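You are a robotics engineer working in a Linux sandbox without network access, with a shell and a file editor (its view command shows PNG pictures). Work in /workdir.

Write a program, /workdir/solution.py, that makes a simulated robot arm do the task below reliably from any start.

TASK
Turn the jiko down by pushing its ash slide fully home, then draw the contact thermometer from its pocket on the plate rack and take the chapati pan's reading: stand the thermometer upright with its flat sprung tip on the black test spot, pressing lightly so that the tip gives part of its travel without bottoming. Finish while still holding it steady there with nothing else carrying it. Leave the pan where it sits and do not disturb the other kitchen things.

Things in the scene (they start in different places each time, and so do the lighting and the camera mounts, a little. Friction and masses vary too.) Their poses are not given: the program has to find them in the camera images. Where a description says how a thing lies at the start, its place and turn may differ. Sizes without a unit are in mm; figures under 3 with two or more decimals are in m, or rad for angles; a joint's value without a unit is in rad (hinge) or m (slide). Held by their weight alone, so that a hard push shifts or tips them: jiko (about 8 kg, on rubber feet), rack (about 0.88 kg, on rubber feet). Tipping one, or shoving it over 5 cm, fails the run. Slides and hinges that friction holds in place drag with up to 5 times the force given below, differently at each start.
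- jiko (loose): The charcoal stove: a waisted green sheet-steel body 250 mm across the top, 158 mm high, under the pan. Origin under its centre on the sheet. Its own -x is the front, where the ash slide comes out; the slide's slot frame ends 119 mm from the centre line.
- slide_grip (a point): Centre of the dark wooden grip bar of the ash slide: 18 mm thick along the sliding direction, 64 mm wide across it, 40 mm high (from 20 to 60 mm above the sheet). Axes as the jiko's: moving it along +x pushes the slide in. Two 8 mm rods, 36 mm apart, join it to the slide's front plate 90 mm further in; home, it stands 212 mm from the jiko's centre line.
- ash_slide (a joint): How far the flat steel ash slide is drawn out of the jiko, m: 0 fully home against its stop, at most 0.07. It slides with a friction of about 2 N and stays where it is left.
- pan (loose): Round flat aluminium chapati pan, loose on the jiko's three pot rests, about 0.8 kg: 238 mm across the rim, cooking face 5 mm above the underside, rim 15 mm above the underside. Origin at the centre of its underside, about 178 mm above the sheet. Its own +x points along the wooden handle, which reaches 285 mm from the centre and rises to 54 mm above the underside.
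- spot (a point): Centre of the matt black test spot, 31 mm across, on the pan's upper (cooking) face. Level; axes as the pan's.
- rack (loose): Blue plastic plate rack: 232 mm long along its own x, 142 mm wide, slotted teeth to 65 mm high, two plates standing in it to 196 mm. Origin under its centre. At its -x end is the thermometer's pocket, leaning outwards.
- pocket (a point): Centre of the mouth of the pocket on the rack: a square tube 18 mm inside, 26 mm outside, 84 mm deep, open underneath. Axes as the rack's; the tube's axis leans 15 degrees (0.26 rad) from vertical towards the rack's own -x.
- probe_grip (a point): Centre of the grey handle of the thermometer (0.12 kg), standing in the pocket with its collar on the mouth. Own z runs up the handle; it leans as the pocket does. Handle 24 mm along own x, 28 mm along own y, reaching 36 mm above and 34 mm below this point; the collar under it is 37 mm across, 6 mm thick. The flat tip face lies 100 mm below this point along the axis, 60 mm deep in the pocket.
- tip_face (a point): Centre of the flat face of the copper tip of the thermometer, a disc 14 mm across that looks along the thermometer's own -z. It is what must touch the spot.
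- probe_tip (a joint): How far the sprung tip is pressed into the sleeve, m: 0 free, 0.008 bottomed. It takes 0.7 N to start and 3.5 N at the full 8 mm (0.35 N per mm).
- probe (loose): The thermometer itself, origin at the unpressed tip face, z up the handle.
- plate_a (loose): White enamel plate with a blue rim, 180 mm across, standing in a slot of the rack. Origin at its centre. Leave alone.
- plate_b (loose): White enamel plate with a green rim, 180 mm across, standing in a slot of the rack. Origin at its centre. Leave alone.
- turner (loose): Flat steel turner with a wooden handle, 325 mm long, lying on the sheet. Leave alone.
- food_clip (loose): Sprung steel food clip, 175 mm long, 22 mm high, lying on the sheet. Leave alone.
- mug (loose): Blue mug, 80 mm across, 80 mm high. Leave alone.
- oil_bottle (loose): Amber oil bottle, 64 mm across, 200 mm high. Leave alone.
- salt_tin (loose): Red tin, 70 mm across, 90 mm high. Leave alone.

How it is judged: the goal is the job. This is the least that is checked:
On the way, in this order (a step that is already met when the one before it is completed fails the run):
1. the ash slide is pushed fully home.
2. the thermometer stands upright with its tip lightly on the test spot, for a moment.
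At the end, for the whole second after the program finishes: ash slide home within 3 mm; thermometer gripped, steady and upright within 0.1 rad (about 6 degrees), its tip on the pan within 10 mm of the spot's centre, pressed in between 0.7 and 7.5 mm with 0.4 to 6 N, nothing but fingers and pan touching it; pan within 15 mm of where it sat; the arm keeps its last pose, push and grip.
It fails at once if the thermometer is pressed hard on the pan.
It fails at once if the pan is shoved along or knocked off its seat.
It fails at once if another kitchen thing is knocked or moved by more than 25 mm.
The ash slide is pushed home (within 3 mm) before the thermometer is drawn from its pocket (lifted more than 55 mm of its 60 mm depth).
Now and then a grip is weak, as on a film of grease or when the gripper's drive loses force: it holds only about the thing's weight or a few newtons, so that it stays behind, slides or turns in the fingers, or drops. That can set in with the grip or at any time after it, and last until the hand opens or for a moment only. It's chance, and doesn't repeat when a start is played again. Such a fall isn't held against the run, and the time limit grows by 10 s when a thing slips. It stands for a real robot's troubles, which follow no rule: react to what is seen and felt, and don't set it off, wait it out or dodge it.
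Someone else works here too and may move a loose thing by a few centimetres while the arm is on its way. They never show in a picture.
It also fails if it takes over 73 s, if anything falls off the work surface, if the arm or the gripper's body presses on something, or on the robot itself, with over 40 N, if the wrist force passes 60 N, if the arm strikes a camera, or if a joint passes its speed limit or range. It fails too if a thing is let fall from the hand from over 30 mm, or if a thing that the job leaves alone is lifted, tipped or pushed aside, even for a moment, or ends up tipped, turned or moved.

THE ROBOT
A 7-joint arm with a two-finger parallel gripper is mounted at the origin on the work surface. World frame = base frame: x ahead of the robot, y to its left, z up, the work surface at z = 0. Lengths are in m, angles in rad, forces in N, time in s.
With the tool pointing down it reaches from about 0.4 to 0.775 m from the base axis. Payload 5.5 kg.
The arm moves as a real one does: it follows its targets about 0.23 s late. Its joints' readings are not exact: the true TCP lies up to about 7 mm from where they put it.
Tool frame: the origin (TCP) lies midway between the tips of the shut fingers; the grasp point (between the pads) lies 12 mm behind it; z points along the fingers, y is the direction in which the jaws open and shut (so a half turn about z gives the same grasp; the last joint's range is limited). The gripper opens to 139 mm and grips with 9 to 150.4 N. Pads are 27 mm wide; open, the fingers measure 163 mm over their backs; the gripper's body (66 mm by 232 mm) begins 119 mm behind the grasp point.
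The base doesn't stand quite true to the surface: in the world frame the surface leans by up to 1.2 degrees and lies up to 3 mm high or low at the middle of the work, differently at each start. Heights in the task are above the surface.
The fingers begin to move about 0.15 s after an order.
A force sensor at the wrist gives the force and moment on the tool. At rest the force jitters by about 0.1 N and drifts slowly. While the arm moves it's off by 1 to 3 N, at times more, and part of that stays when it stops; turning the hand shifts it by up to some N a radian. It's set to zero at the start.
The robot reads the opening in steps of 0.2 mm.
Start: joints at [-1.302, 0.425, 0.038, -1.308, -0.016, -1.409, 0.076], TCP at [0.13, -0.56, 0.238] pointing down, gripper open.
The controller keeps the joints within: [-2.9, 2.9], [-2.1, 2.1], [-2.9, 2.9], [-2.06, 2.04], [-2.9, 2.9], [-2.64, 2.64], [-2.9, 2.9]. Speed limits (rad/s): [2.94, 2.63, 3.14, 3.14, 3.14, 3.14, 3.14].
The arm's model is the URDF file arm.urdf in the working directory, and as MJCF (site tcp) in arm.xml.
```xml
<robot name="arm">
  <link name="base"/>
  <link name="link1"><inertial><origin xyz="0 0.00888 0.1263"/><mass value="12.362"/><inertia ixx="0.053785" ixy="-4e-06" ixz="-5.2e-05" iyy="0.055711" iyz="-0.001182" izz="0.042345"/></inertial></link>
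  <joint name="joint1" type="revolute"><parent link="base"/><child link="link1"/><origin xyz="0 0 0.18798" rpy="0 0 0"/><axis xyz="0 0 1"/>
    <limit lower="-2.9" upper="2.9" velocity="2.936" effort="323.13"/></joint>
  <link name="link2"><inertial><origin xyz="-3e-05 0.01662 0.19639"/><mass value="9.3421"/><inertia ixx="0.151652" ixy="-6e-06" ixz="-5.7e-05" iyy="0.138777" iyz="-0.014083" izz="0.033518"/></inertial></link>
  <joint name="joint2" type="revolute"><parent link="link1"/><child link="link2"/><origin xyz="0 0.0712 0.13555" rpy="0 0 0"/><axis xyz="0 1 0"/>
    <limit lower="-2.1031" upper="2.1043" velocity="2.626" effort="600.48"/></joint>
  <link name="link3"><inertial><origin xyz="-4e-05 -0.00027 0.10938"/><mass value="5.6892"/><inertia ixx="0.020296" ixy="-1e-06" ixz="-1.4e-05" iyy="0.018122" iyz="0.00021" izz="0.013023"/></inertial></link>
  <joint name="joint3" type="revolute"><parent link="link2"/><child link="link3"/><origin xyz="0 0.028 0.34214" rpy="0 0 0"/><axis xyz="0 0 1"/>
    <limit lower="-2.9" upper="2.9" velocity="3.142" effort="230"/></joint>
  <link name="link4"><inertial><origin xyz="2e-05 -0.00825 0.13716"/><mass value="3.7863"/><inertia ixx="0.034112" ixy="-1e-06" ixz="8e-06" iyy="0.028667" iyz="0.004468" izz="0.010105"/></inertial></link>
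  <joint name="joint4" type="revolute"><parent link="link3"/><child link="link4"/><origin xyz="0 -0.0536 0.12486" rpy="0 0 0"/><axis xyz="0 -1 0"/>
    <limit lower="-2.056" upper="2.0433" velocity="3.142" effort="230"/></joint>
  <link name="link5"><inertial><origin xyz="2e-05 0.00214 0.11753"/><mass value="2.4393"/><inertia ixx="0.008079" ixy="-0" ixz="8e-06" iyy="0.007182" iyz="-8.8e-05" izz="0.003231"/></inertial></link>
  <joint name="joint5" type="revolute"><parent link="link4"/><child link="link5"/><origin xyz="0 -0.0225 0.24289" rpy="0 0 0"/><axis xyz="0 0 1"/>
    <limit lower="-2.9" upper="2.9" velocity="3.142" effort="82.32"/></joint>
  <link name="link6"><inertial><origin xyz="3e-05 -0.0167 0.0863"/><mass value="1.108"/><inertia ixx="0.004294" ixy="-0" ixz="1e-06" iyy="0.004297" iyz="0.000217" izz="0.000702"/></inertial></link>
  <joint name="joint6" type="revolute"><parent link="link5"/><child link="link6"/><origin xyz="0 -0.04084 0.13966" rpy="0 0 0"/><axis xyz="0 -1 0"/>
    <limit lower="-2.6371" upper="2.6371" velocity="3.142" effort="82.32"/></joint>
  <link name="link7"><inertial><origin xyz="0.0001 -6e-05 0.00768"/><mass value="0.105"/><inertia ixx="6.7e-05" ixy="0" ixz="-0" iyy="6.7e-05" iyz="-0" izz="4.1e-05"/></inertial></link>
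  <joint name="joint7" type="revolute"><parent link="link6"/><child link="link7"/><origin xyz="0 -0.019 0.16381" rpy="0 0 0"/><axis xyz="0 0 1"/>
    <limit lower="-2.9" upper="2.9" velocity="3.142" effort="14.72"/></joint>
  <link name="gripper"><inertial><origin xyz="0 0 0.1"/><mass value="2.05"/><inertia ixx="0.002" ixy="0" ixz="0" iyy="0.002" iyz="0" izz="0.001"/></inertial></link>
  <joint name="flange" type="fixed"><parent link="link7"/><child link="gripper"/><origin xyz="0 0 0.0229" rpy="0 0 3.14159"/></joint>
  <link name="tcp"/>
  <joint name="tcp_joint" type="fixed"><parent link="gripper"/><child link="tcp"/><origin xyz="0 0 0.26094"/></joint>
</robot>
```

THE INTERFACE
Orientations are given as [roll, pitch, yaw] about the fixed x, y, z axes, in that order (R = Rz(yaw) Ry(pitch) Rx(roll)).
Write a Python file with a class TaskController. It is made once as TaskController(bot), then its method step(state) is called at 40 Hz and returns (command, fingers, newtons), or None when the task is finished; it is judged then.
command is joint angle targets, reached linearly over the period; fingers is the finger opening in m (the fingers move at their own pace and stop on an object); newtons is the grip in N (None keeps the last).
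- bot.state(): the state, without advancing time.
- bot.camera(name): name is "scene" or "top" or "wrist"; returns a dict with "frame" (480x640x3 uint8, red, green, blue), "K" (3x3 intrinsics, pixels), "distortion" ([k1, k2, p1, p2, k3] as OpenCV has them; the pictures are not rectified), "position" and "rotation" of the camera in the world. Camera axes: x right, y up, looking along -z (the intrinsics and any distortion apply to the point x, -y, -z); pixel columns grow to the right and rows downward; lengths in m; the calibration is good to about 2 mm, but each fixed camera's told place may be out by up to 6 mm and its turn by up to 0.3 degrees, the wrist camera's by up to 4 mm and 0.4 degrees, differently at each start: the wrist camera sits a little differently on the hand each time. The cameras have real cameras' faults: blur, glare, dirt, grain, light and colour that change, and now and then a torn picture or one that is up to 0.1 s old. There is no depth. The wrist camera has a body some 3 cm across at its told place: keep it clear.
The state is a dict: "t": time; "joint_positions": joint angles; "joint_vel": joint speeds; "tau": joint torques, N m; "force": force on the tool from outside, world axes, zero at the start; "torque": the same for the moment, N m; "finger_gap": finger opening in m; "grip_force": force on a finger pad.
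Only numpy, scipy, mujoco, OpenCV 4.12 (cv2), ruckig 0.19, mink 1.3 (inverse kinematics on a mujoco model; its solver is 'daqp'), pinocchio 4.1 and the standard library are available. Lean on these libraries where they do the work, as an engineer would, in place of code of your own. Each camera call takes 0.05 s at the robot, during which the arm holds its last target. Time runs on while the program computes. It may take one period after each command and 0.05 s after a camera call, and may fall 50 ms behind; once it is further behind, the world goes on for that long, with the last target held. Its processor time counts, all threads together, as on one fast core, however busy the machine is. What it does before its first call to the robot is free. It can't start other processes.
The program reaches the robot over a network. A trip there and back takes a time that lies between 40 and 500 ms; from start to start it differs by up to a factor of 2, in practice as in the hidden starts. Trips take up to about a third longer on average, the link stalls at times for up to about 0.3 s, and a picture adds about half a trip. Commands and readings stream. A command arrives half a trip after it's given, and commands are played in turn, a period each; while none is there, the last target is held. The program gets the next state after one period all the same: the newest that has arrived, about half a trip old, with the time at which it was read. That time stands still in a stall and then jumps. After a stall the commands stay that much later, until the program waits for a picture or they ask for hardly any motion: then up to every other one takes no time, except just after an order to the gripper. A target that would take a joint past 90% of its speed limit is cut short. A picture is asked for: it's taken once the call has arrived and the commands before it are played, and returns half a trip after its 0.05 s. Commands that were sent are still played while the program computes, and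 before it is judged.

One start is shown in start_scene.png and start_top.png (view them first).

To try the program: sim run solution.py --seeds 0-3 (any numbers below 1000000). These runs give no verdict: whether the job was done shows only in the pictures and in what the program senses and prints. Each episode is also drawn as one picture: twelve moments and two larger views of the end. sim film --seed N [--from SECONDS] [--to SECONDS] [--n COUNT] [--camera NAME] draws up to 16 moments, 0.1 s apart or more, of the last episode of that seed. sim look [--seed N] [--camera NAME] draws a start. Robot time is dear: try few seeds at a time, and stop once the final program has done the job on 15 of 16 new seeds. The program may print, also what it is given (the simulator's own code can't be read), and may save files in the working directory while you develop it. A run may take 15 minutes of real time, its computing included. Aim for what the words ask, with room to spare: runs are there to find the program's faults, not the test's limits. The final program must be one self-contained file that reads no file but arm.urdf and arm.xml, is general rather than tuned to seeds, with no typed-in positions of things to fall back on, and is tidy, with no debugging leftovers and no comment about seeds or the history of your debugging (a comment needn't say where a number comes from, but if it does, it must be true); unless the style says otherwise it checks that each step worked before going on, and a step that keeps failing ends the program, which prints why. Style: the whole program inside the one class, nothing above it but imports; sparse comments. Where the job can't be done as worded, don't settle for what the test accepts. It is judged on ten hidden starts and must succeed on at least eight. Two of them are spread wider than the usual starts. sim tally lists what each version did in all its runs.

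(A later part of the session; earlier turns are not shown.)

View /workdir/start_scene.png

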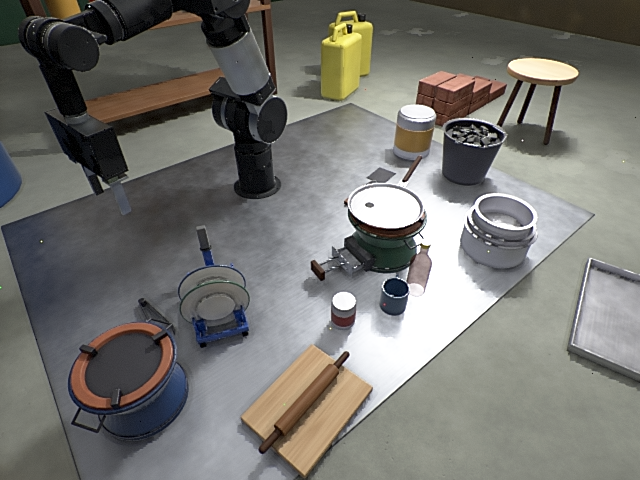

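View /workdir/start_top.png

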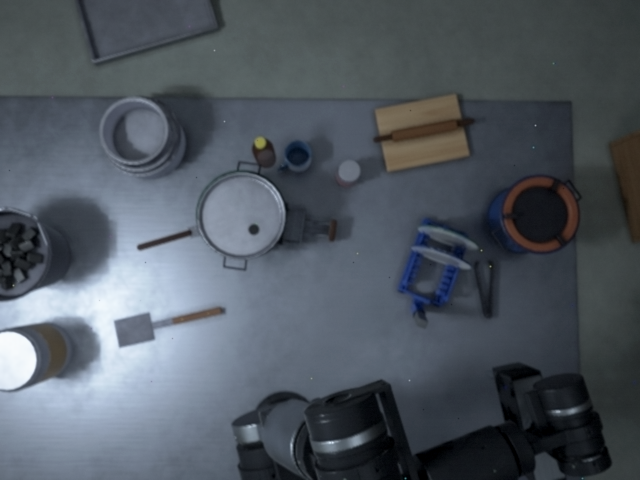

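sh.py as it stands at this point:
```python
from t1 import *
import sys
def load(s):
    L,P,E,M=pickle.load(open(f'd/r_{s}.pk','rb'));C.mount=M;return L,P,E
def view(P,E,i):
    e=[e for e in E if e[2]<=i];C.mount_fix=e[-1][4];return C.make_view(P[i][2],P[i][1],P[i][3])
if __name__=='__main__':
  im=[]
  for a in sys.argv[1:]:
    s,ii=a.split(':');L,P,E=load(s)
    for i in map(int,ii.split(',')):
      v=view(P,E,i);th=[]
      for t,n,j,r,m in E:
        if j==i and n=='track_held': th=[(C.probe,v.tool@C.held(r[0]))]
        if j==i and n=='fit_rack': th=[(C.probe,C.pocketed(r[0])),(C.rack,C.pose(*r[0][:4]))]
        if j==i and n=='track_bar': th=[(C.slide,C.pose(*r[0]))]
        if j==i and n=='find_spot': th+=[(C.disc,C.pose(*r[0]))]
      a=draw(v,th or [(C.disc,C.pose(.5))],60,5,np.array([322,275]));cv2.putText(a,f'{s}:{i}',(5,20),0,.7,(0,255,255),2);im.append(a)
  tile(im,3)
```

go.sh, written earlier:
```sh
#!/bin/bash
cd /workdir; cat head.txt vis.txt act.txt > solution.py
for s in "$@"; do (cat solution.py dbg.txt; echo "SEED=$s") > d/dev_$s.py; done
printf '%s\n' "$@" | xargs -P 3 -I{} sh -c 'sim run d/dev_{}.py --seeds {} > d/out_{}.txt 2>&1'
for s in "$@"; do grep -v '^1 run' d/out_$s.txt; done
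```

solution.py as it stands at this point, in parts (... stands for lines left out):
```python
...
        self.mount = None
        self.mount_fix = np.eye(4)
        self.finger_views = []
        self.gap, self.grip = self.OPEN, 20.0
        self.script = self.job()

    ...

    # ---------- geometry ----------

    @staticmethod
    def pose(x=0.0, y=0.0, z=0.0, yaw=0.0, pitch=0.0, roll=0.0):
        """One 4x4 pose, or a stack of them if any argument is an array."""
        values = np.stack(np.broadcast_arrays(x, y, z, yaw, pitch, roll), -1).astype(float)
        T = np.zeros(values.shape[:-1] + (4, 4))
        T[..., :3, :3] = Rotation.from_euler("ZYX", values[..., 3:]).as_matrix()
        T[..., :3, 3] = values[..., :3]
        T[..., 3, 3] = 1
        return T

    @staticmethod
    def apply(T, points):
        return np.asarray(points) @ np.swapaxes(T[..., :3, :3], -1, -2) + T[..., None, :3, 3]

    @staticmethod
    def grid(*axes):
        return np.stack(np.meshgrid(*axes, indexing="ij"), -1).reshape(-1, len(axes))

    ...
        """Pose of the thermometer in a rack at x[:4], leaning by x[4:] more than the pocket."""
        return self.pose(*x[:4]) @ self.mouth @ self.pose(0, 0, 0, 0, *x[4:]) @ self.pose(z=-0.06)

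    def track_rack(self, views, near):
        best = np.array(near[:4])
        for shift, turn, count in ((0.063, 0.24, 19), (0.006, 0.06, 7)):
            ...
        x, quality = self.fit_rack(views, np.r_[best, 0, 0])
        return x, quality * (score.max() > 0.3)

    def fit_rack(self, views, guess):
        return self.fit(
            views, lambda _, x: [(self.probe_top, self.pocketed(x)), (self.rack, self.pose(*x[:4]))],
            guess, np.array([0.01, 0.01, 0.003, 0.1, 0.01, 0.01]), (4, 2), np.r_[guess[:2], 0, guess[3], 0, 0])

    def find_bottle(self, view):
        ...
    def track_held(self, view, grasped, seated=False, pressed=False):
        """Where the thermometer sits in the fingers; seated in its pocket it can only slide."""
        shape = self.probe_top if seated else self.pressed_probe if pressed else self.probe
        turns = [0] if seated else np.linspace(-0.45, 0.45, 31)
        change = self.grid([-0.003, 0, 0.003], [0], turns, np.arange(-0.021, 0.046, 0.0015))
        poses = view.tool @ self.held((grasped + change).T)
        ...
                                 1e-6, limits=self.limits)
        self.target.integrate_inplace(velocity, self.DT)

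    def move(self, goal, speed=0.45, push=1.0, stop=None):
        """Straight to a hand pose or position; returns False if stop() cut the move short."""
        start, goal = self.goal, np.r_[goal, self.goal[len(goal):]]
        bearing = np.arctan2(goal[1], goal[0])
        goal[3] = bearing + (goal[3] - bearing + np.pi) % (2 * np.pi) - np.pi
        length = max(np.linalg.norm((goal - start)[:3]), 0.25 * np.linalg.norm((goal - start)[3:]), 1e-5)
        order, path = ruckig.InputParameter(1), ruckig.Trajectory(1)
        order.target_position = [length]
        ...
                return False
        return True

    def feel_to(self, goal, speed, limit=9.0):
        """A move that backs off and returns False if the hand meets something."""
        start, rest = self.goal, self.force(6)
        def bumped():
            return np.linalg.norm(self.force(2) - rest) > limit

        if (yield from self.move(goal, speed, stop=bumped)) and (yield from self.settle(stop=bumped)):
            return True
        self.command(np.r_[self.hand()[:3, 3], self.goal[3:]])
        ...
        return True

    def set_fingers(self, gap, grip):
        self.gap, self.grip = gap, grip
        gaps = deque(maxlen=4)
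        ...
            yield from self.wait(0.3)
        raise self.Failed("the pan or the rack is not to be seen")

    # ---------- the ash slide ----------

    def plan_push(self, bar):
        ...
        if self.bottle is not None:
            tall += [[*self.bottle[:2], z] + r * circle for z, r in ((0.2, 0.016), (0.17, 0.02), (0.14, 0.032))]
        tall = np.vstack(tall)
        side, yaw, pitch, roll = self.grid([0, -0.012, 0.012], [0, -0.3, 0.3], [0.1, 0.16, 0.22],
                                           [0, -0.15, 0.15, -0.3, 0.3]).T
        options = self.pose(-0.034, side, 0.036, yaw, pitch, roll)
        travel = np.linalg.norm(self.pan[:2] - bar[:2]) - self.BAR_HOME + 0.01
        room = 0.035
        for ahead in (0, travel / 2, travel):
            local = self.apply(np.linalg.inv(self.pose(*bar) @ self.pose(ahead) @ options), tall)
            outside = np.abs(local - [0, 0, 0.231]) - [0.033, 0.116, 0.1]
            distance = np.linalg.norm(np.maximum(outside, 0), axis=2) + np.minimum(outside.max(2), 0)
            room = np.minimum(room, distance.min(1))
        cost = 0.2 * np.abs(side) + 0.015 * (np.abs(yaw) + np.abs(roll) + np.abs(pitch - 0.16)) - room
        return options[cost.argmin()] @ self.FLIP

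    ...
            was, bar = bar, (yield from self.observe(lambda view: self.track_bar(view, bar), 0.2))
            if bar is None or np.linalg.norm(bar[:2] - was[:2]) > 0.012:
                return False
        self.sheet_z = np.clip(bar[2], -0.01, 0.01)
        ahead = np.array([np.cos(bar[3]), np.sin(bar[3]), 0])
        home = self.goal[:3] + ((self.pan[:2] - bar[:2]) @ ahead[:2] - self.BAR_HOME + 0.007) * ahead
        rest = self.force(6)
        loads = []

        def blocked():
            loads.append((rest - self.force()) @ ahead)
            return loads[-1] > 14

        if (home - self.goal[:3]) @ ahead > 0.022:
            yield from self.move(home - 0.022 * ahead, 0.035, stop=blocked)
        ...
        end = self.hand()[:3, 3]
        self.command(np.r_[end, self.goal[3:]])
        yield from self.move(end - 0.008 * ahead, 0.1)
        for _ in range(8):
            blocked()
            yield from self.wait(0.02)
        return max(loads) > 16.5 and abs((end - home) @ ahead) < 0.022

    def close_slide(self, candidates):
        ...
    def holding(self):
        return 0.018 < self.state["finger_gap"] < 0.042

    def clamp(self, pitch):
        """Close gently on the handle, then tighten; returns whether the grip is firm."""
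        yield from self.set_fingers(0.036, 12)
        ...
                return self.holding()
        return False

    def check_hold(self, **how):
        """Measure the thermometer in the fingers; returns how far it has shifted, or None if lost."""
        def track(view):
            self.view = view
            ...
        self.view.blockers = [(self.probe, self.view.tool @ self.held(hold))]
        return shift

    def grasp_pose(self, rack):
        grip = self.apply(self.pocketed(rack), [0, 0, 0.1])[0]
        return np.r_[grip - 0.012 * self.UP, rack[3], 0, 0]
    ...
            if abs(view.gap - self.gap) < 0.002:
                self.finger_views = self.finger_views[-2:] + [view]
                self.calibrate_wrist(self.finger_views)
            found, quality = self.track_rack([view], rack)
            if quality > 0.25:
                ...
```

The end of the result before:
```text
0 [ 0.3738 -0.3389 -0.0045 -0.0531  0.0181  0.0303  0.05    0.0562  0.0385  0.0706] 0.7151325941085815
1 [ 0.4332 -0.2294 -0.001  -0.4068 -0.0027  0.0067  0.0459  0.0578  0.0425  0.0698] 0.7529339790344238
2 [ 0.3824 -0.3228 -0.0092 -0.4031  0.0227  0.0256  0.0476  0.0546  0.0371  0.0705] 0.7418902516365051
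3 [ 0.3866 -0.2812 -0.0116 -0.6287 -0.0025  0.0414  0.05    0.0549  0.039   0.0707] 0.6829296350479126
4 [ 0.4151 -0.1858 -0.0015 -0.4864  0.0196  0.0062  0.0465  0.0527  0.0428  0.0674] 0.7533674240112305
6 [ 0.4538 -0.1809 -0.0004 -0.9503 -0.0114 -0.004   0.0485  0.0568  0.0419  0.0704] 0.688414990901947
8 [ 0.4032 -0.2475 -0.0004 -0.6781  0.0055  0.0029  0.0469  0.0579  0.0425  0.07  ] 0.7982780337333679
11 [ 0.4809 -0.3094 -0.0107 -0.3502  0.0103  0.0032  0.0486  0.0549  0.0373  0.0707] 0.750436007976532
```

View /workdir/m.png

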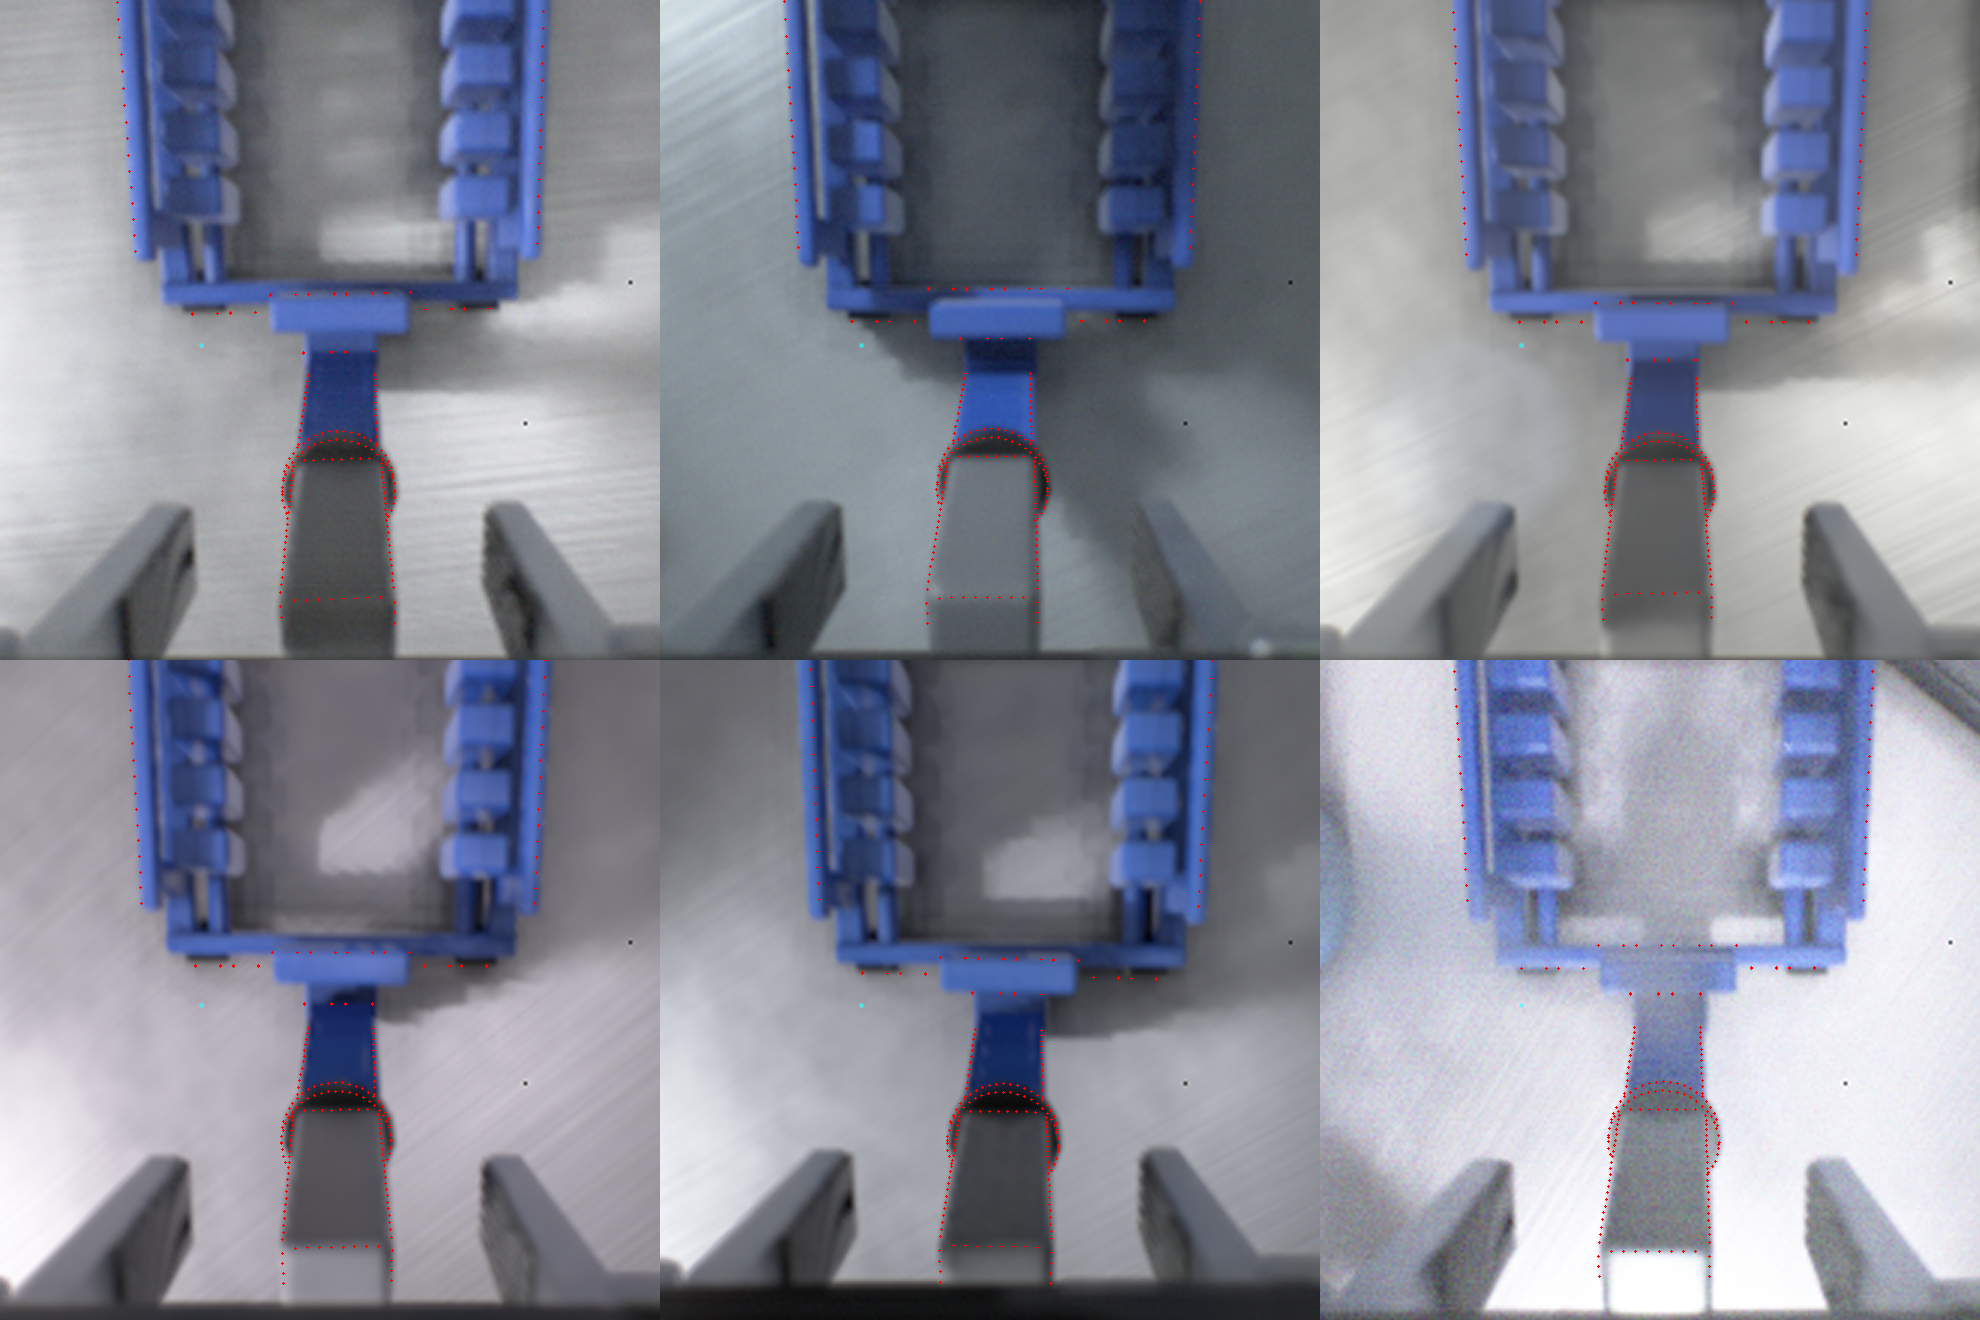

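```bash
cd /workdir; python3 - <<'E'
s=open('vis.txt').read()
s=s.replace('''        best = places[self.edge_score(view, poses''','''        best = places[self.edge_score(view, poses''')
a=s.index("    def track_rack");b=s.index("    def fit_rack")
s=s[:a]+'''    def track_rack(self, view, near):
        """The rack and the thermometer in it; the quality is that of the thermometer's fit."""
        best = np.array(near[:4])
        for shift, turn, count in ((0.063, 0.24, 19), (0.006, 0.06, 7)):
            span = np.linspace(-shift, shift, count)
            places = best + self.grid(span, span, [0], np.linspace(-turn, turn, 7))
            score = self.rack_score(view, places)
            best = places[score.argmax()]
        span = np.linspace(-0.008, 0.008, 11)
        places = best + self.grid(span, span, [-0.005, 0, 0.005], [0])
        poses = self.pose(*places.T) @ self.mouth @ self.pose(z=-0.06)
        edges = self.visible_edges(view, [(self.probe_top, poses[len(poses) // 2])])[0]
        if not len(edges[0]) or score.max() < 0.3:
            return np.r_[near[:4], 0, 0], 0.0
        best = places[np.argmax(self.edge_score(view, poses, *edges) + 0.5 * self.probe_score(view, poses, False))]
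        places = best + self.grid([0], [0], [0], np.linspace(-0.12, 0.12, 49))
        rails = [self.grid(np.linspace(0.075, 0.155, 9), [-y, y], [0.07]) for y in (0.067, 0.075)]
        best = places[self.colour_score(view, "blue", self.pose(*places.T), *rails).argmax()]
        x, _ = self.fit_rack([view], np.r_[best, 0, 0])
        _, quality = self.fit([view], lambda _, x: [(self.probe_top, self.pocketed(x))], x, np.full(6, 1e-4), (2,))
        return x, quality

'''+s[b:]
s=s.replace("np.array([0.01, 0.01, 0.003, 0.1, 0.01, 0.01]), (4, 2)","np.array([0.01, 0.01, 0.002, 0.1, 0.01, 0.02]), (3, 2)")
s=s.replace("turns = [0] if seated else np.linspace(-0.45, 0.45, 31)","turns = [0] if seated else np.arange(-0.6, 0.3 - grasped[2], 0.03)")
s+='''
    def lying(self, x):
        """The thermometer on its side: grip point x[:3], tip towards yaw x[3] and raised by x[4]."""
        return self.pose(*x[:4], -np.pi / 2 - x[4]) @ self.pose(z=-0.1)

    def support(self, xy):
        on_pan = np.linalg.norm(xy - self.pan[:2], axis=-1) < 0.12
        return self.sheet_z + self.FACE_Z * on_pan

    def fallen_score(self, view, places):
        poses = self.lying(places.T)
        above = SimpleNamespace(**{**vars(view), "told": self.pose(0.04, 0, 0.4), "tool": None})
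        points, tangents = self.visible_edges(above, [(self.probe, self.lying(np.zeros(5)))])[0]
        copper = self.colour_score(view, "brown", poses, self.grid([0.004], [-0.003, 0.003], [0.003, 0.006]),
                                   [[0, 0, -0.012], [0, 0.018, 0.004], [0, -0.018, 0.004], [0.007, 0, 0.025]])
        collar = -self.colour_score(view, "light", poses, self.grid([0.014], [-0.009, 0, 0.009], [0.063]),
                                    self.grid([0.01], [-0.004, 0.004], [0.048, 0.08, 0.09]))
        return (self.edge_score(view, poses, points[::3], tangents[::3])
                + 0.5 * np.minimum(copper, 0.4) + np.clip(collar, -0.2, 0.2))

    def find_fallen(self, view, near=None):
        """The thermometer on the sheet or the pan, trying each copper fleck as its tip."""
        brown = self.feature(view, "brown")
        fleck = (cv2.GaussianBlur(brown, (0, 0), 1.5) - cv2.GaussianBlur(brown, (0, 0), 6))[:318]
        rows, columns = np.nonzero((fleck == cv2.dilate(fleck, np.ones((9, 9)))) & (fleck > 0.04))
        order = np.argsort(-fleck[rows, columns])[:60]
        eye = self.eye(view)
        rays = np.c_[columns, rows, np.ones(len(rows))][order] @ np.linalg.inv(view.K).T
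        rays = rays * [1, -1, -1] @ eye[:3, :3].T
        tips = []
        for level in (self.sheet_z, self.sheet_z + self.FACE_Z):
            points = eye[:3, 3] + rays * (level + 0.018 - eye[2, 3]) / rays[:, 2:]
            tips += [p for p in points if np.hypot(*p[:2]) < 0.9 and self.support(p[:2]) >= level
                     and (near is None or np.linalg.norm(p - near[:3]) < 0.16)]
        if not tips:
            return near, 0.0
        i, yaw = self.grid(range(len(tips)), np.linspace(-np.pi, np.pi, 90, False)).T
        places = np.c_[np.array(tips)[i.astype(int)] - 0.096 * np.c_[np.cos(yaw), np.sin(yaw), 0 * yaw], yaw, 0 * yaw]
        span = np.linspace(-0.004, 0.004, 5)
        nearby = self.grid(span, span, [0], [-0.03, 0, 0.03], [0])
        places = np.vstack([p + nearby for p in places[np.argsort(-self.fallen_score(view, places))[:16]]])
        score = self.fallen_score(view, places)
        return self.fit_fallen([view], places[score.argmax()])[0], score.max()

    def fit_fallen(self, views, guess):
        return self.fit(views, lambda _, x: [(self.probe, self.lying(x))], guess,
                        np.array([0.01, 0.01, 0.003, 0.1, 0.05]), (3, 2))
'''
open('vis.txt','w').write(s)

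s=open('act.txt').read()
s=s.replace('''        loads = []

        def blocked():
            loads.append((rest - self.force()) @ ahead)
            return loads[-1] > 14
''','''
        def blocked():
            return (rest - self.force()) @ ahead > 14
''').replace('''        for _ in range(8):
            blocked()
            yield from self.wait(0.02)
        return max(loads) > 16.5 and''','''        yield from self.wait(0.15)
        peak = np.sort((rest - np.array(self.forces)) @ ahead)[-3]
        return peak > 16 and''')
# obstacles
a=s.index("    # ---------- the ash slide");b=s.index("        side, yaw, pitch, roll = self.grid")
s=s[:a]+'''    # ---------- keeping clear ----------

    def obstacles(self):
        """Points on the rack, plates, jiko, pan and bottle."""
        turn = np.linspace(0, 2 * np.pi, 24, False)
        circle = np.c_[np.cos(turn), np.sin(turn), 0 * turn]
        rack = [[x, 0, 0.106] + 0.09 * circle[:, ::-1] for x in (0.17, 0.2, 0.23, 0.26)]
        rack += [self.grid(np.arange(0.05, 0.29, 0.02), [-0.07, 0.07], [0.02, 0.07]),
                 self.grid([-0.013, 0.02, 0.05], [-0.013, 0.013], [0.03, 0.065, 0.1])]
        if self.in_pocket:
            rack.append(self.grid([-0.035, -0.005], [-0.015, 0.015], [0.14, 0.16, 0.18]))
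        points = [self.apply(self.pose(*self.rack_place[:4]), np.vstack(rack))]
        points += [[*self.pan[:2], z] + r * circle
                   for z, r in ((0.02, 0.115), (0.08, 0.1), (0.13, 0.12), (0.158, 0.13), (0.19, 0.12))]
        if self.bottle is not None:
            points += [[*self.bottle[:2], z] + r * circle[::2]
                       for z, r in ((0.2, 0.016), (0.17, 0.02), (0.14, 0.032), (0.08, 0.032), (0.02, 0.032))]
        return np.vstack(points)

    def room(self, hands, points, gap):
        """For each hand pose, the distance from the points to the fingers, body, camera and wrist."""
        local = self.apply(np.linalg.inv(hands), points)
        room = np.inf
        for centre, half in (([0, 0, 0.065], [0.014, gap / 2 + 0.012, 0.065]),
                             ([0, 0, 0.196], [0.033, 0.116, 0.065]),
                             ([0.06, 0, 0.25], [0.04, 0.03, 0.025]),
                             ([0, 0, 0.39], [0.07, 0.09, 0.13])):
            outside = np.abs(local - centre) - half
            distance = np.linalg.norm(np.maximum(outside, 0), axis=2) + np.minimum(outside.max(2), 0)
            room = np.minimum(room, distance.min(1))
        return room

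    def reachable(self, *goals):
        """Whether the arm can follow straight moves through these hand poses."""
        saved, goal = self.target.q.copy(), self.goal
        start, miss = goal, 0.0
        for end in map(self.unwind, goals):
            for step in np.linspace(start, end, 3 + int(25 * np.abs(end - start).max())):
                self.command(step)
            for _ in range(4):
                self.command(end)
            start, miss = end, max(miss, np.abs(self.hand_task.compute_error(self.target)).max())
        self.target.update(saved)
        self.goal = goal
        return miss < 0.003

    # ---------- the ash slide ----------

    def plan_push(self, bar):
        """Hand pose behind the bar, in the slide's frame, that keeps clear of tall things."""
'''+s[b:]
a=s.index("        room = 0.035\n");b=s.index("        cost = 0.2 * np.abs(side)")
s=s[:a]+'''        points = self.obstacles()
        room = np.min([self.room(self.pose(*bar) @ self.pose(ahead) @ options, points, 0)
                       for ahead in (0, travel / 2, travel)], 0).clip(max=0.035)
'''+s[b:]
s=s.replace('''        start, goal = self.goal, np.r_[goal, self.goal[len(goal):]]
        bearing = np.arctan2(goal[1], goal[0])
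        goal[3] = bearing + (goal[3] - bearing + np.pi) % (2 * np.pi) - np.pi
''','''        start, goal = self.goal, self.unwind(np.r_[goal, self.goal[len(goal):]])
''').replace('''    def move(self''','''    @staticmethod
    def unwind(goal):
        """The same pose with its yaw within half a turn of the arm's bearing."""
        bearing = np.arctan2(goal[1], goal[0])
        return np.r_[goal[:3], bearing + (goal[3] - bearing + np.pi) % (2 * np.pi) - np.pi, goal[4:]]

    def move(self''')
s=s.replace("def feel_to(self, goal, speed, limit=9.0):","def feel_to(self, goal, speed, limit=9.0, push=1.0):").replace("self.move(goal, speed, stop=bumped)","self.move(goal, speed, push, bumped)")
a=s.index("    def clamp");b=s.index("    def check_hold")
s=s[:a]+'''    def clamp(self, hold):
        """Close gently on the handle, then tighten; returns whether the grip is firm."""
        yield from self.set_fingers(0.036, 12)
        yield from self.set_fingers(0.0, 12)
        self.grip = 50.0
        self.grasped = self.hold = np.array(hold)
        for _ in range(30):
            yield from self.wait(0.02)
            if self.state["grip_force"] > 30:
                return self.holding()
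        return False

'''+s[b:]
s=s.replace("returns how far it has shifted, or None if lost","returns how far its tip has shifted, or None")
a=s.index("    def grasp_pose")
s=s[:a]+'''    def reach_pocket(self):
        """Bring the open fingers around the handle, looking again on the way down; returns the rack."""
        views = []

        def track(view):
            if abs(view.gap - self.gap) < 0.002:
                self.finger_views = self.finger_views[-2:] + [view]
                self.calibrate_wrist(self.finger_views)
            found, quality = self.track_rack(view, rack)
            if quality > 0.35:
                if np.linalg.norm(found[:2] - rack[:2]) > 0.008:
                    views.clear()
                views.append(view)
                found = self.fit_rack(views[-3:], found)[0]
            return found, quality

        def around(height):
            return self.hand_pose(self.pose(z=height) @ self.pocketed(rack) @ np.linalg.inv(self.held(self.POCKET_HOLD)))

        self.gap = 0.09
        rack = np.r_[self.rack_place[:4], 0, 0]
        heights = [0.135, 0.06, 0.0]
        if np.linalg.norm(around(0)[:3] - self.goal[:3]) < 0.04:
            heights = [0.06, 0.0]
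        for _ in range(8):
            height = heights.pop(0)
            if height:
                yield from self.move(around(height))
                yield from self.settle()
            elif not (yield from self.feel_to(around(0), 0.1, 6)):
                heights = [0.06, 0.0]
                continue
            was, rack = rack, (yield from self.observe(track, 0.35))
            if rack is None:
                return None
            self.rack_place = rack
            if not heights:
                if np.linalg.norm(rack[:2] - was[:2]) < 0.008:
                    yield from self.move(around(0), 0.05)
                    return rack
                yield from self.rise(self.goal[2] + 0.06)
                heights = [0.06, 0.0]
        return None

    def draw_probe(self):
        """Grasp the handle and draw it along the pocket's axis, first a little to try the grip."""
        rack = yield from self.reach_pocket()
        if rack is None:
            self.in_pocket = False
            return False
        seat, (across, _, axis) = self.goal[:3], self.pocketed(rack)[:3, :3].T
        if (yield from self.clamp(self.POCKET_HOLD)):
            free = yield from self.feel_to(seat + 0.025 * axis + 0.0005 * across, 0.06, 8, 0.2)
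            slid = yield from self.check_hold(seated=True)
            if free and slid is not None and slid < 0.008 and self.state["grip_force"] > 30:
                if (yield from self.move(seat + 0.11 * axis, 0.15, 0.4, self.lost)):
                    self.in_pocket = False
                    return True
            elif self.holding():
                yield from self.feel_to(seat + np.clip(self.hold[3], 0, 0.025) * axis, 0.04, 5)
        yield from self.set_fingers(0.09, 20)
        return False

    def lower_until(self, load, depth, speed):
        """Sink until the load rises by this much; returns the unloaded force, or None if it never does."""
        yield from self.wait(0.3)
        rest = self.force(12)[2]

        def felt():
            return self.force(4)[2] - rest > load

        if (yield from self.move(self.goal[:3] - depth * self.UP, speed, stop=felt)):
            return None
        return rest

    # ---------- a fallen thermometer ----------

    def search_fallen(self):
        """Look down from several places around where it was lost."""
        lost_at = self.goal[:2] if self.lost_at is None else self.lost_at
        for offset in ((0, 0), (0, -0.2), (0.15, 0.05), (-0.1, 0.2), (-0.12, -0.1)):
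            xy = lost_at + offset
            bearing = np.arctan2(xy[1], xy[0])
            radius = np.clip(np.linalg.norm(xy) - 0.09, 0.3, 0.65)
            yield from self.rise(0.28)
            yield from self.move([radius * np.cos(bearing), radius * np.sin(bearing), 0.3, bearing, 0, 0])
            yield from self.settle()
            place, score = self.find_fallen((yield from self.look()))
            if score > 0.5:
                return place
        return None

    def plan_pick(self, place):
        """A hand pose at the lying handle, leaning as far towards its top end as there is room for."""
        turn, lean, roll = self.grid([0, np.pi], np.linspace(-0.75, 0.75, 11), [0, -0.15, 0.15, -0.3, 0.3]).T
        hands = self.pose(*place[:4]) @ self.pose(roll=roll) @ self.pose(0, 0, 0, turn, -lean) @ self.pose(z=-0.003)
        slide = self.apply(self.pose(*self.pan[:2], 0, self.slide_yaw), self.grid(
            np.arange(-0.22, -0.1, 0.015), [-0.03, 0, 0.03], [0.03, 0.06]))
        points = np.r_[self.obstacles(), slide]
        points = points[points[:, 2] > place[2] - 0.005]
        room = np.minimum(self.room(hands, points, 0.055), self.room(self.pose(z=0.06) @ hands, points, 0.055))
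        useful = (turn == 0) & (lean > 0.55)
        cost = 0.5 * np.abs(roll) + np.where(useful, -1 - lean, 0.3 * np.abs(lean)) - 20 * np.minimum(room, 0.025)
        options = [i for i in np.argsort(cost) if room[i] > 0.004 and self.strain(hands[i] @ self.FLIP) < 0.03]
        for i in options[:12]:
            hand = self.hand_pose(hands[i] @ self.FLIP)
            if self.reachable(np.r_[hand[:2], 0.28, hand[3:]], hand - np.r_[0.01 * self.UP, 0, 0, 0]):
                return hand, useful[i]
        raise self.Failed("the fallen thermometer lies where the hand cannot take it")

    def grasp_fallen(self, place):
        """Grasp the lying thermometer; returns (gripped, can be stood up from this grasp)."""
        self.gap = 0.055
        hand, useful = self.plan_pick(place)
        offset = np.linalg.inv(self.pose(*place[:4])) @ self.pose(*hand) @ self.FLIP
        yield from self.move([*hand[:2], 0.28, *hand[3:]])
        views = []

        def track(view):
            found, score = self.find_fallen(view, place)
            if score > 0.5:
                views.append(view)
                found = self.fit_fallen(views, found)[0]
            return found, score

        for height in (0.05, 0.022):
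            goal = self.hand_pose(self.pose(z=height) @ self.pose(*place[:4]) @ offset)
            if not (yield from self.feel_to(goal, 0.25 if height > 0.03 else 0.06, 7)):
                return False, False
            if height > 0.03 and useful:
                place = yield from self.observe(track, 0.5)
                if place is None:
                    return False, False
        if (yield from self.lower_until(2.0, 0.04, 0.01)) is None:
            return False, False
        yield from self.move([*self.goal[:2], self.hand()[2, 3] + 0.002], 0.05)
        seen = self.FLIP @ np.linalg.inv(self.pose(*self.goal) @ self.FLIP) @ self.lying(place)
        self.pick_height = self.goal[2] - place[2] + 0.015
        x, _, z = self.apply(seen, [0, 0, 0.1])[0]
        pitch = np.arctan2(seen[0, 2], seen[2, 2])
        slid = (0.012 - z) / max(np.cos(pitch), 0.3)
        if not (yield from self.clamp([x + slid * np.sin(pitch), 0, pitch, slid])):
            yield from self.set_fingers(0.055, 20)
            return False, False
        self.lost_at = place[:2]
        yield from self.move(self.goal[:3] + 0.02 * self.UP, 0.05, 0.3)
        yield from self.move([*self.goal[:2], 0.28], 0.25, 0.6, self.lost)
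        return self.holding(), useful

    def lay_on_pan(self, place):
        """Lay the thermometer on the pan, turned so that it can be taken by a leaning hand."""
        level = self.sheet_z + self.FACE_Z
        bearing = np.arctan2(self.pan[1], self.pan[0])
        turned = self.goal[3] - place[3]
        for yaw in bearing + np.array([1.7, -1.7]):
            xy = self.pan[:2] - 0.03 * np.array([np.cos(yaw), np.sin(yaw)])
            goal = np.r_[xy, level + self.pick_height + 0.018, yaw + turned, self.goal[4:]]
            above = np.r_[xy, 0.28, goal[3:]]
            if self.reachable(above, goal):
                break
        else:
            raise self.Failed("the thermometer cannot be turned for a better grasp")
        self.lost_at = xy
        if (yield from self.move(above, 0.35, 0.7, self.lost)) and (yield from self.feel_to(goal, 0.1, 6)):
            yield from self.lower_until(1.2, 0.04, 0.008)
            yield from self.move([*self.goal[:2], self.hand()[2, 3] + 0.001], 0.05)
        elif self.holding():
            raise self.Failed("the thermometer cannot be laid down")
        yield from self.set_fingers(0.055, 20)

    def pick_up(self):
        self.gap = 0.09
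        place = yield from self.search_fallen()
        if place is None:
            self.in_pocket = True
            return False
        self.lost_at = place[:2]
        gripped, useful = yield from self.grasp_fallen(place)
        if gripped and not useful:
            yield from self.lay_on_pan(place)
        return gripped and useful

    # ---------- the reading ----------

    def stand_pose(self, yaw, height, back=0.0):
        """Hand pose that holds the thermometer upright over the spot, or a little short of it."""
        tip = self.pose(*self.spot, yaw) @ self.pose(-back, 0, height)
        return self.hand_pose(tip @ np.linalg.inv(self.held(self.hold)))

    def touch(self):
        """Lower the tip until its spring is about half pressed; returns the unloaded force or None."""
        rest = yield from self.lower_until(0.85, 0.045, 0.006)
        if rest is None:
            return None
        yield from self.move([*self.goal[:2], self.hand()[2, 3] - 0.003], 0.02)
        for _ in range(4):
            yield from self.wait(0.75)
            excess = self.force(10)[2] - rest - self.PRESS
            if self.lost() or excess < 0.4 - self.PRESS:
                break
            if abs(excess) < 0.35:
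                return rest
            yield from self.move(self.goal[:3] + np.clip(excess / 350, -0.003, 0.004) * self.UP, 0.015)
        return None

    def carry_to_pan(self):
        """Turn the thermometer upright and bring it over the pan; returns the yaw to stand it at."""
        def cost(yaw):
            goal = self.stand_pose(yaw, 0.06)
            return 30 * self.strain(self.pose(*goal) @ self.FLIP) + abs(self.unwind(goal)[3] - self.goal[3])

        for yaw in sorted(np.linspace(-np.pi, np.pi, 24, False), key=cost):
            goal = self.stand_pose(yaw, 0.06, 0.04)
            raised = np.r_[self.goal[:2], max(goal[2], self.goal[2]), self.goal[3], (self.goal[4:] + goal[4:]) / 2]
            if self.reachable(raised, goal, self.stand_pose(yaw, 0)):
                yield from self.move(raised, stop=self.lost)
                return yaw
        raise self.Failed("the spot is out of reach")

    def take_reading(self):
        """Stand the thermometer on the spot; returns False if it is lost on the way."""
        yaw = yield from self.carry_to_pan()
        height, clearance = 0.06, 0.016
        for _ in range(8):
            if self.lost() or not (yield from self.move(self.stand_pose(yaw, height, 0.04), 0.35, 0.7, self.lost)):
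                return False
            yield from self.settle()
            quality = 0
            if (yield from self.check_hold()) is not None:
                sighting = self.view
                spot, quality = self.find_spot(sighting, self.spot, 0.1)
            if quality < 0.4:
                height = 0.11 if height == 0.06 else 0.06
                continue
            self.spot, height = spot, 0.035
            if not (yield from self.feel_to(self.stand_pose(yaw, clearance), 0.12, 5)):
                self.spot[2] += 0.01
                continue
            rest = yield from self.touch()
            shift = None if rest is None else (yield from self.check_hold(pressed=True))
            if shift is not None and shift < 0.005:
                probe = self.view.tool @ self.held(self.hold)
                eye = self.eye(sighting)[:3, 3]
                self.spot = eye + (spot - eye) * (probe[2, 3] + 0.004 - eye[2]) / (spot - eye)[2]
                spot, quality = self.fit_spot(self.view, self.spot)
                yield from self.wait(0.1)
                if (quality > 0.3 and np.linalg.norm(probe[:2, 3] - spot[:2]) < 0.006 and self.holding()
                        and probe[2, 2] > np.cos(0.06) and abs(self.force(6)[2] - rest - self.PRESS) < 0.7):
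                    return True
                clearance = 0.008
            yield from self.move(self.goal[:3] + 0.02 * self.UP, 0.08)
        raise self.Failed("the thermometer does not settle on the spot")

    def job(self):
        self.target.update(self.state["joint_positions"])
        self.goal = self.hand_pose(self.hand())
        self.finger_views = [(yield from self.look())]
        self.calibrate_wrist(self.finger_views)
        bars = yield from self.survey()
        yield from self.rise(self.TRAVEL_Z)
        yield from self.close_slide(bars)
        self.spot[2] += self.sheet_z
        for _ in range(6):
            if (yield from self.draw_probe() if self.in_pocket else self.pick_up()):
                if (yield from self.take_reading()):
                    return
                self.lost_at = self.hand()[:2, 3]
        raise self.Failed("the thermometer could not be brought to the spot")
'''
s=s.replace('''    def clamp(''','''    def lost(self):
        return not self.holding()

    def clamp(''')
s=s.replace("        self.sheet_z = np.clip(bar[2], -0.01, 0.01)\n","        self.sheet_z, self.slide_yaw = np.clip(bar[2], -0.01, 0.01), bar[3]\n")
open('act.txt','w').write(s)
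h=open('head.txt').read()
h=h.replace("    MOUTH_Z","    POCKET_HOLD = (0.0, 0.0, -LEAN, 0.0)\n    MOUTH_Z").replace("        self.gap, self.grip =","        self.in_pocket, self.lost_at = True, None\n        self.gap, self.grip =")
open('head.txt','w').write(h)
d=open('dbg.txt').read()
d=d.replace("        s.L.append(","""        if DROP and r is not None:
            t0=[e[0] for e in s.E if e[1]=='draw_probe' and e[3]]
            if t0 and DROP<st['t']-t0[0]<DROP+0.35: r=(r[0],0.05,r[2])
        s.L.append(""").replace("put_back","lay_on_pan grasp_fallen search_fallen carry_to_pan reachable").replace("st['t']>71","st['t']>71 and not DROP or st['t']>80")
d=d.replace("(st['t']>71 and not DROP or st['t']>80 and not s.done)","(st['t']>71 and not s.done)")
open('dbg.txt','w').write(d)
g=open('go.sh').read()
g=g.replace('for s in "$@"; do (cat solution.py dbg.txt; echo "SEED=$s") > d/dev_$s.py; done','S=(); for a in "$@"; do s=${a%%:*}; D=0; [[ $a == *:* ]] && D=${a##*:}; S+=($s); (cat solution.py dbg.txt; echo "SEED=$s; DROP=$D") > d/dev_$s.py; done; set -- "${S[@]}"')
open('go.sh','w').write(g)
E
cat > t6.py <<'E'
from sh import *
for s in [0,1,2,3,4,5,6,8,11]:
  L,P,E=load(s);ee=[e for e in E if e[1]=='track_rack'][-3:];V=[];r0=[e for e in E if e[1]=='find_rack'][0][3][0];print(s)
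  for e in ee:
    v=view(P,E,e[2]);V.append(v);x,q=C.track_rack(v,r0);r0=C.fit_rack(V,x)[0];print('   ',x,'%.2f'%q,r0)
E
python3 t6.py; ./go.sh 2:1.6 5:4.0 10:2.2
```

```text
0
    [ 0.3764 -0.3382 -0.0042 -0.0534 -0.0005  0.0277] 0.71 [ 0.3764 -0.3382 -0.0042 -0.0531 -0.0012  0.0269]
    [ 0.3746 -0.3391 -0.0035 -0.0549  0.0045  0.0234] 0.75 [ 0.3747 -0.3388 -0.0042 -0.0551  0.0093  0.0272]
    [ 0.374  -0.3397 -0.0012 -0.0553  0.0008  0.0247] 0.79 [ 0.3741 -0.3392 -0.0023 -0.0547  0.0082  0.0273]
1
    [ 0.4333 -0.2291 -0.0041 -0.4044 -0.0006  0.0066] 0.79 [ 0.4333 -0.2291 -0.0041 -0.4056 -0.0007  0.0073]
    [ 0.4331 -0.2297 -0.0035 -0.4075  0.0015  0.0093] 0.75 [ 0.4332 -0.2294 -0.0038 -0.4086 -0.0001  0.0075]
    [ 0.4328 -0.2297 -0.0018 -0.4083 -0.0039  0.0111] 0.73 [ 0.4329 -0.2293 -0.0024 -0.4106 -0.0025  0.0076]
2
    [ 0.386  -0.3241 -0.0031 -0.4131  0.0026  0.02  ] 0.62 [ 0.3861 -0.3242 -0.0028 -0.414   0.0024  0.0184]
    [ 0.3835 -0.3237 -0.005  -0.3969 -0.0021  0.0174] 0.61 [ 0.3836 -0.3233 -0.0085 -0.4045  0.0101  0.0247]
    [ 0.3824 -0.3233 -0.0065 -0.4028  0.0001  0.0196] 0.72 [ 0.3826 -0.323  -0.0075 -0.4047  0.0057  0.0233]
3
    [ 0.3876 -0.2817 -0.0029 -0.6122  0.0023  0.018 ] 0.61 [ 0.3878 -0.2817 -0.0021 -0.6123  0.0027  0.0188]
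    [ 0.387  -0.2817 -0.0075 -0.628   0.0048  0.0257] 0.68 [ 0.3869 -0.2811 -0.0098 -0.629   0.0008  0.0321]
    [ 0.3868 -0.2828 -0.0072 -0.6286  0.0015  0.0275] 0.74 [ 0.3869 -0.2822 -0.0077 -0.6295  0.0023  0.0343]
4
    [ 0.4164 -0.1855 -0.0052 -0.4637  0.0038  0.0051] 0.83 [ 0.4165 -0.1855 -0.0053 -0.4639  0.0034  0.0052]
    [ 0.416  -0.1858 -0.0055 -0.467   0.0051  0.0014] 0.72 [ 0.4164 -0.1856 -0.0054 -0.4675  0.0071  0.0022]
    [ 0.4148 -0.1863 -0.0026 -0.4681  0.0014  0.0007] 0.76 [ 0.4148 -0.1858 -0.0033 -0.4685  0.0118  0.0002]
5
    [ 0.4783 -0.2082 -0.0034 -0.7916  0.0079  0.0177] 0.62 [ 0.4784 -0.2083 -0.0025 -0.7945  0.0085  0.0165]
    [ 0.478  -0.2082 -0.0077 -0.7833  0.0031  0.0181] 0.66 [ 0.4777 -0.2075 -0.0095 -0.7832  0.0064  0.0223]
    [ 0.4766 -0.2073 -0.0074 -0.7812  0.0004  0.0187] 0.76 [ 0.4767 -0.2067 -0.0092 -0.7833  0.0105  0.0235]
6
    [ 0.4576 -0.186  -0.0033 -0.9417  0.0007 -0.0093] 0.44 [ 0.4568 -0.185  -0.0032 -0.9417  0.0008 -0.0101]
    [ 0.4534 -0.18   -0.0014 -0.9504 -0.0019 -0.001 ] 0.67 [ 0.4536 -0.1799 -0.0015 -0.9508 -0.0038 -0.0007]
    [ 0.4533 -0.1812  0.0002 -0.9519 -0.0051 -0.0017] 0.66 [ 0.4537 -0.1808  0.0002 -0.9535 -0.0057 -0.0014]
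8
    [ 0.4037 -0.2475 -0.0044 -0.6761  0.0017  0.0028] 0.72 [ 0.4037 -0.2475 -0.0044 -0.6765  0.0015  0.0026]
    [ 0.4036 -0.2479 -0.0031 -0.6789  0.0019  0.0014] 0.71 [ 0.4036 -0.2477 -0.0037 -0.6788  0.0015  0.0022]
    [ 0.4029 -0.2476 -0.0012 -0.6788  0.0002  0.0009] 0.77 [ 0.403  -0.2472 -0.002  -0.6804  0.0032  0.003 ]
11
    [ 0.4835 -0.311  -0.0031 -0.3582  0.0019  0.0074] 0.80 [ 0.4837 -0.3111 -0.0031 -0.3589  0.0008  0.0084]
    [ 0.4825 -0.3108 -0.0067 -0.3513  0.0053  0.0018] 0.72 [ 0.4823 -0.3106 -0.0078 -0.3515  0.0034  0.0042]
    [ 0.4809 -0.3098 -0.0069 -0.352  -0.0031  0.0002] 0.77 [ 0.4811 -0.3095 -0.0085 -0.3525  0.0063  0.0032]
seed 2: stopped at 37.05 s: the force at the wrist passed 60 N (37.05 s, 0.51 s of it while the program computed)
  peaks (forces smoothed over 0.04 s; joint_speed as a share of its limit): {'wrist_N': 60.01, 'joint_speed': 0.57}
seed 2 drawn, picture: /workdir/pics/film_31_2.png
seed 5: stopped at 55.33 s: the force at the wrist passed 60 N (55.33 s, 0.55 s of it while the program computed)
  peaks (forces smoothed over 0.04 s; joint_speed as a share of its limit): {'wrist_N': 60.11, 'joint_speed': 0.6}
seed 5 drawn, picture: /workdir/pics/film_33_5.png
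seed 10: stopped at 47.21 s: the force at the wrist passed 60 N (47.21 s, 0.64 s of it while the program computed)
  peaks (forces smoothed over 0.04 s; joint_speed as a share of its limit): {'wrist_N': 82.89, 'joint_speed': 0.6}
seed 10 drawn, picture: /workdir/pics/film_32_10.png
```

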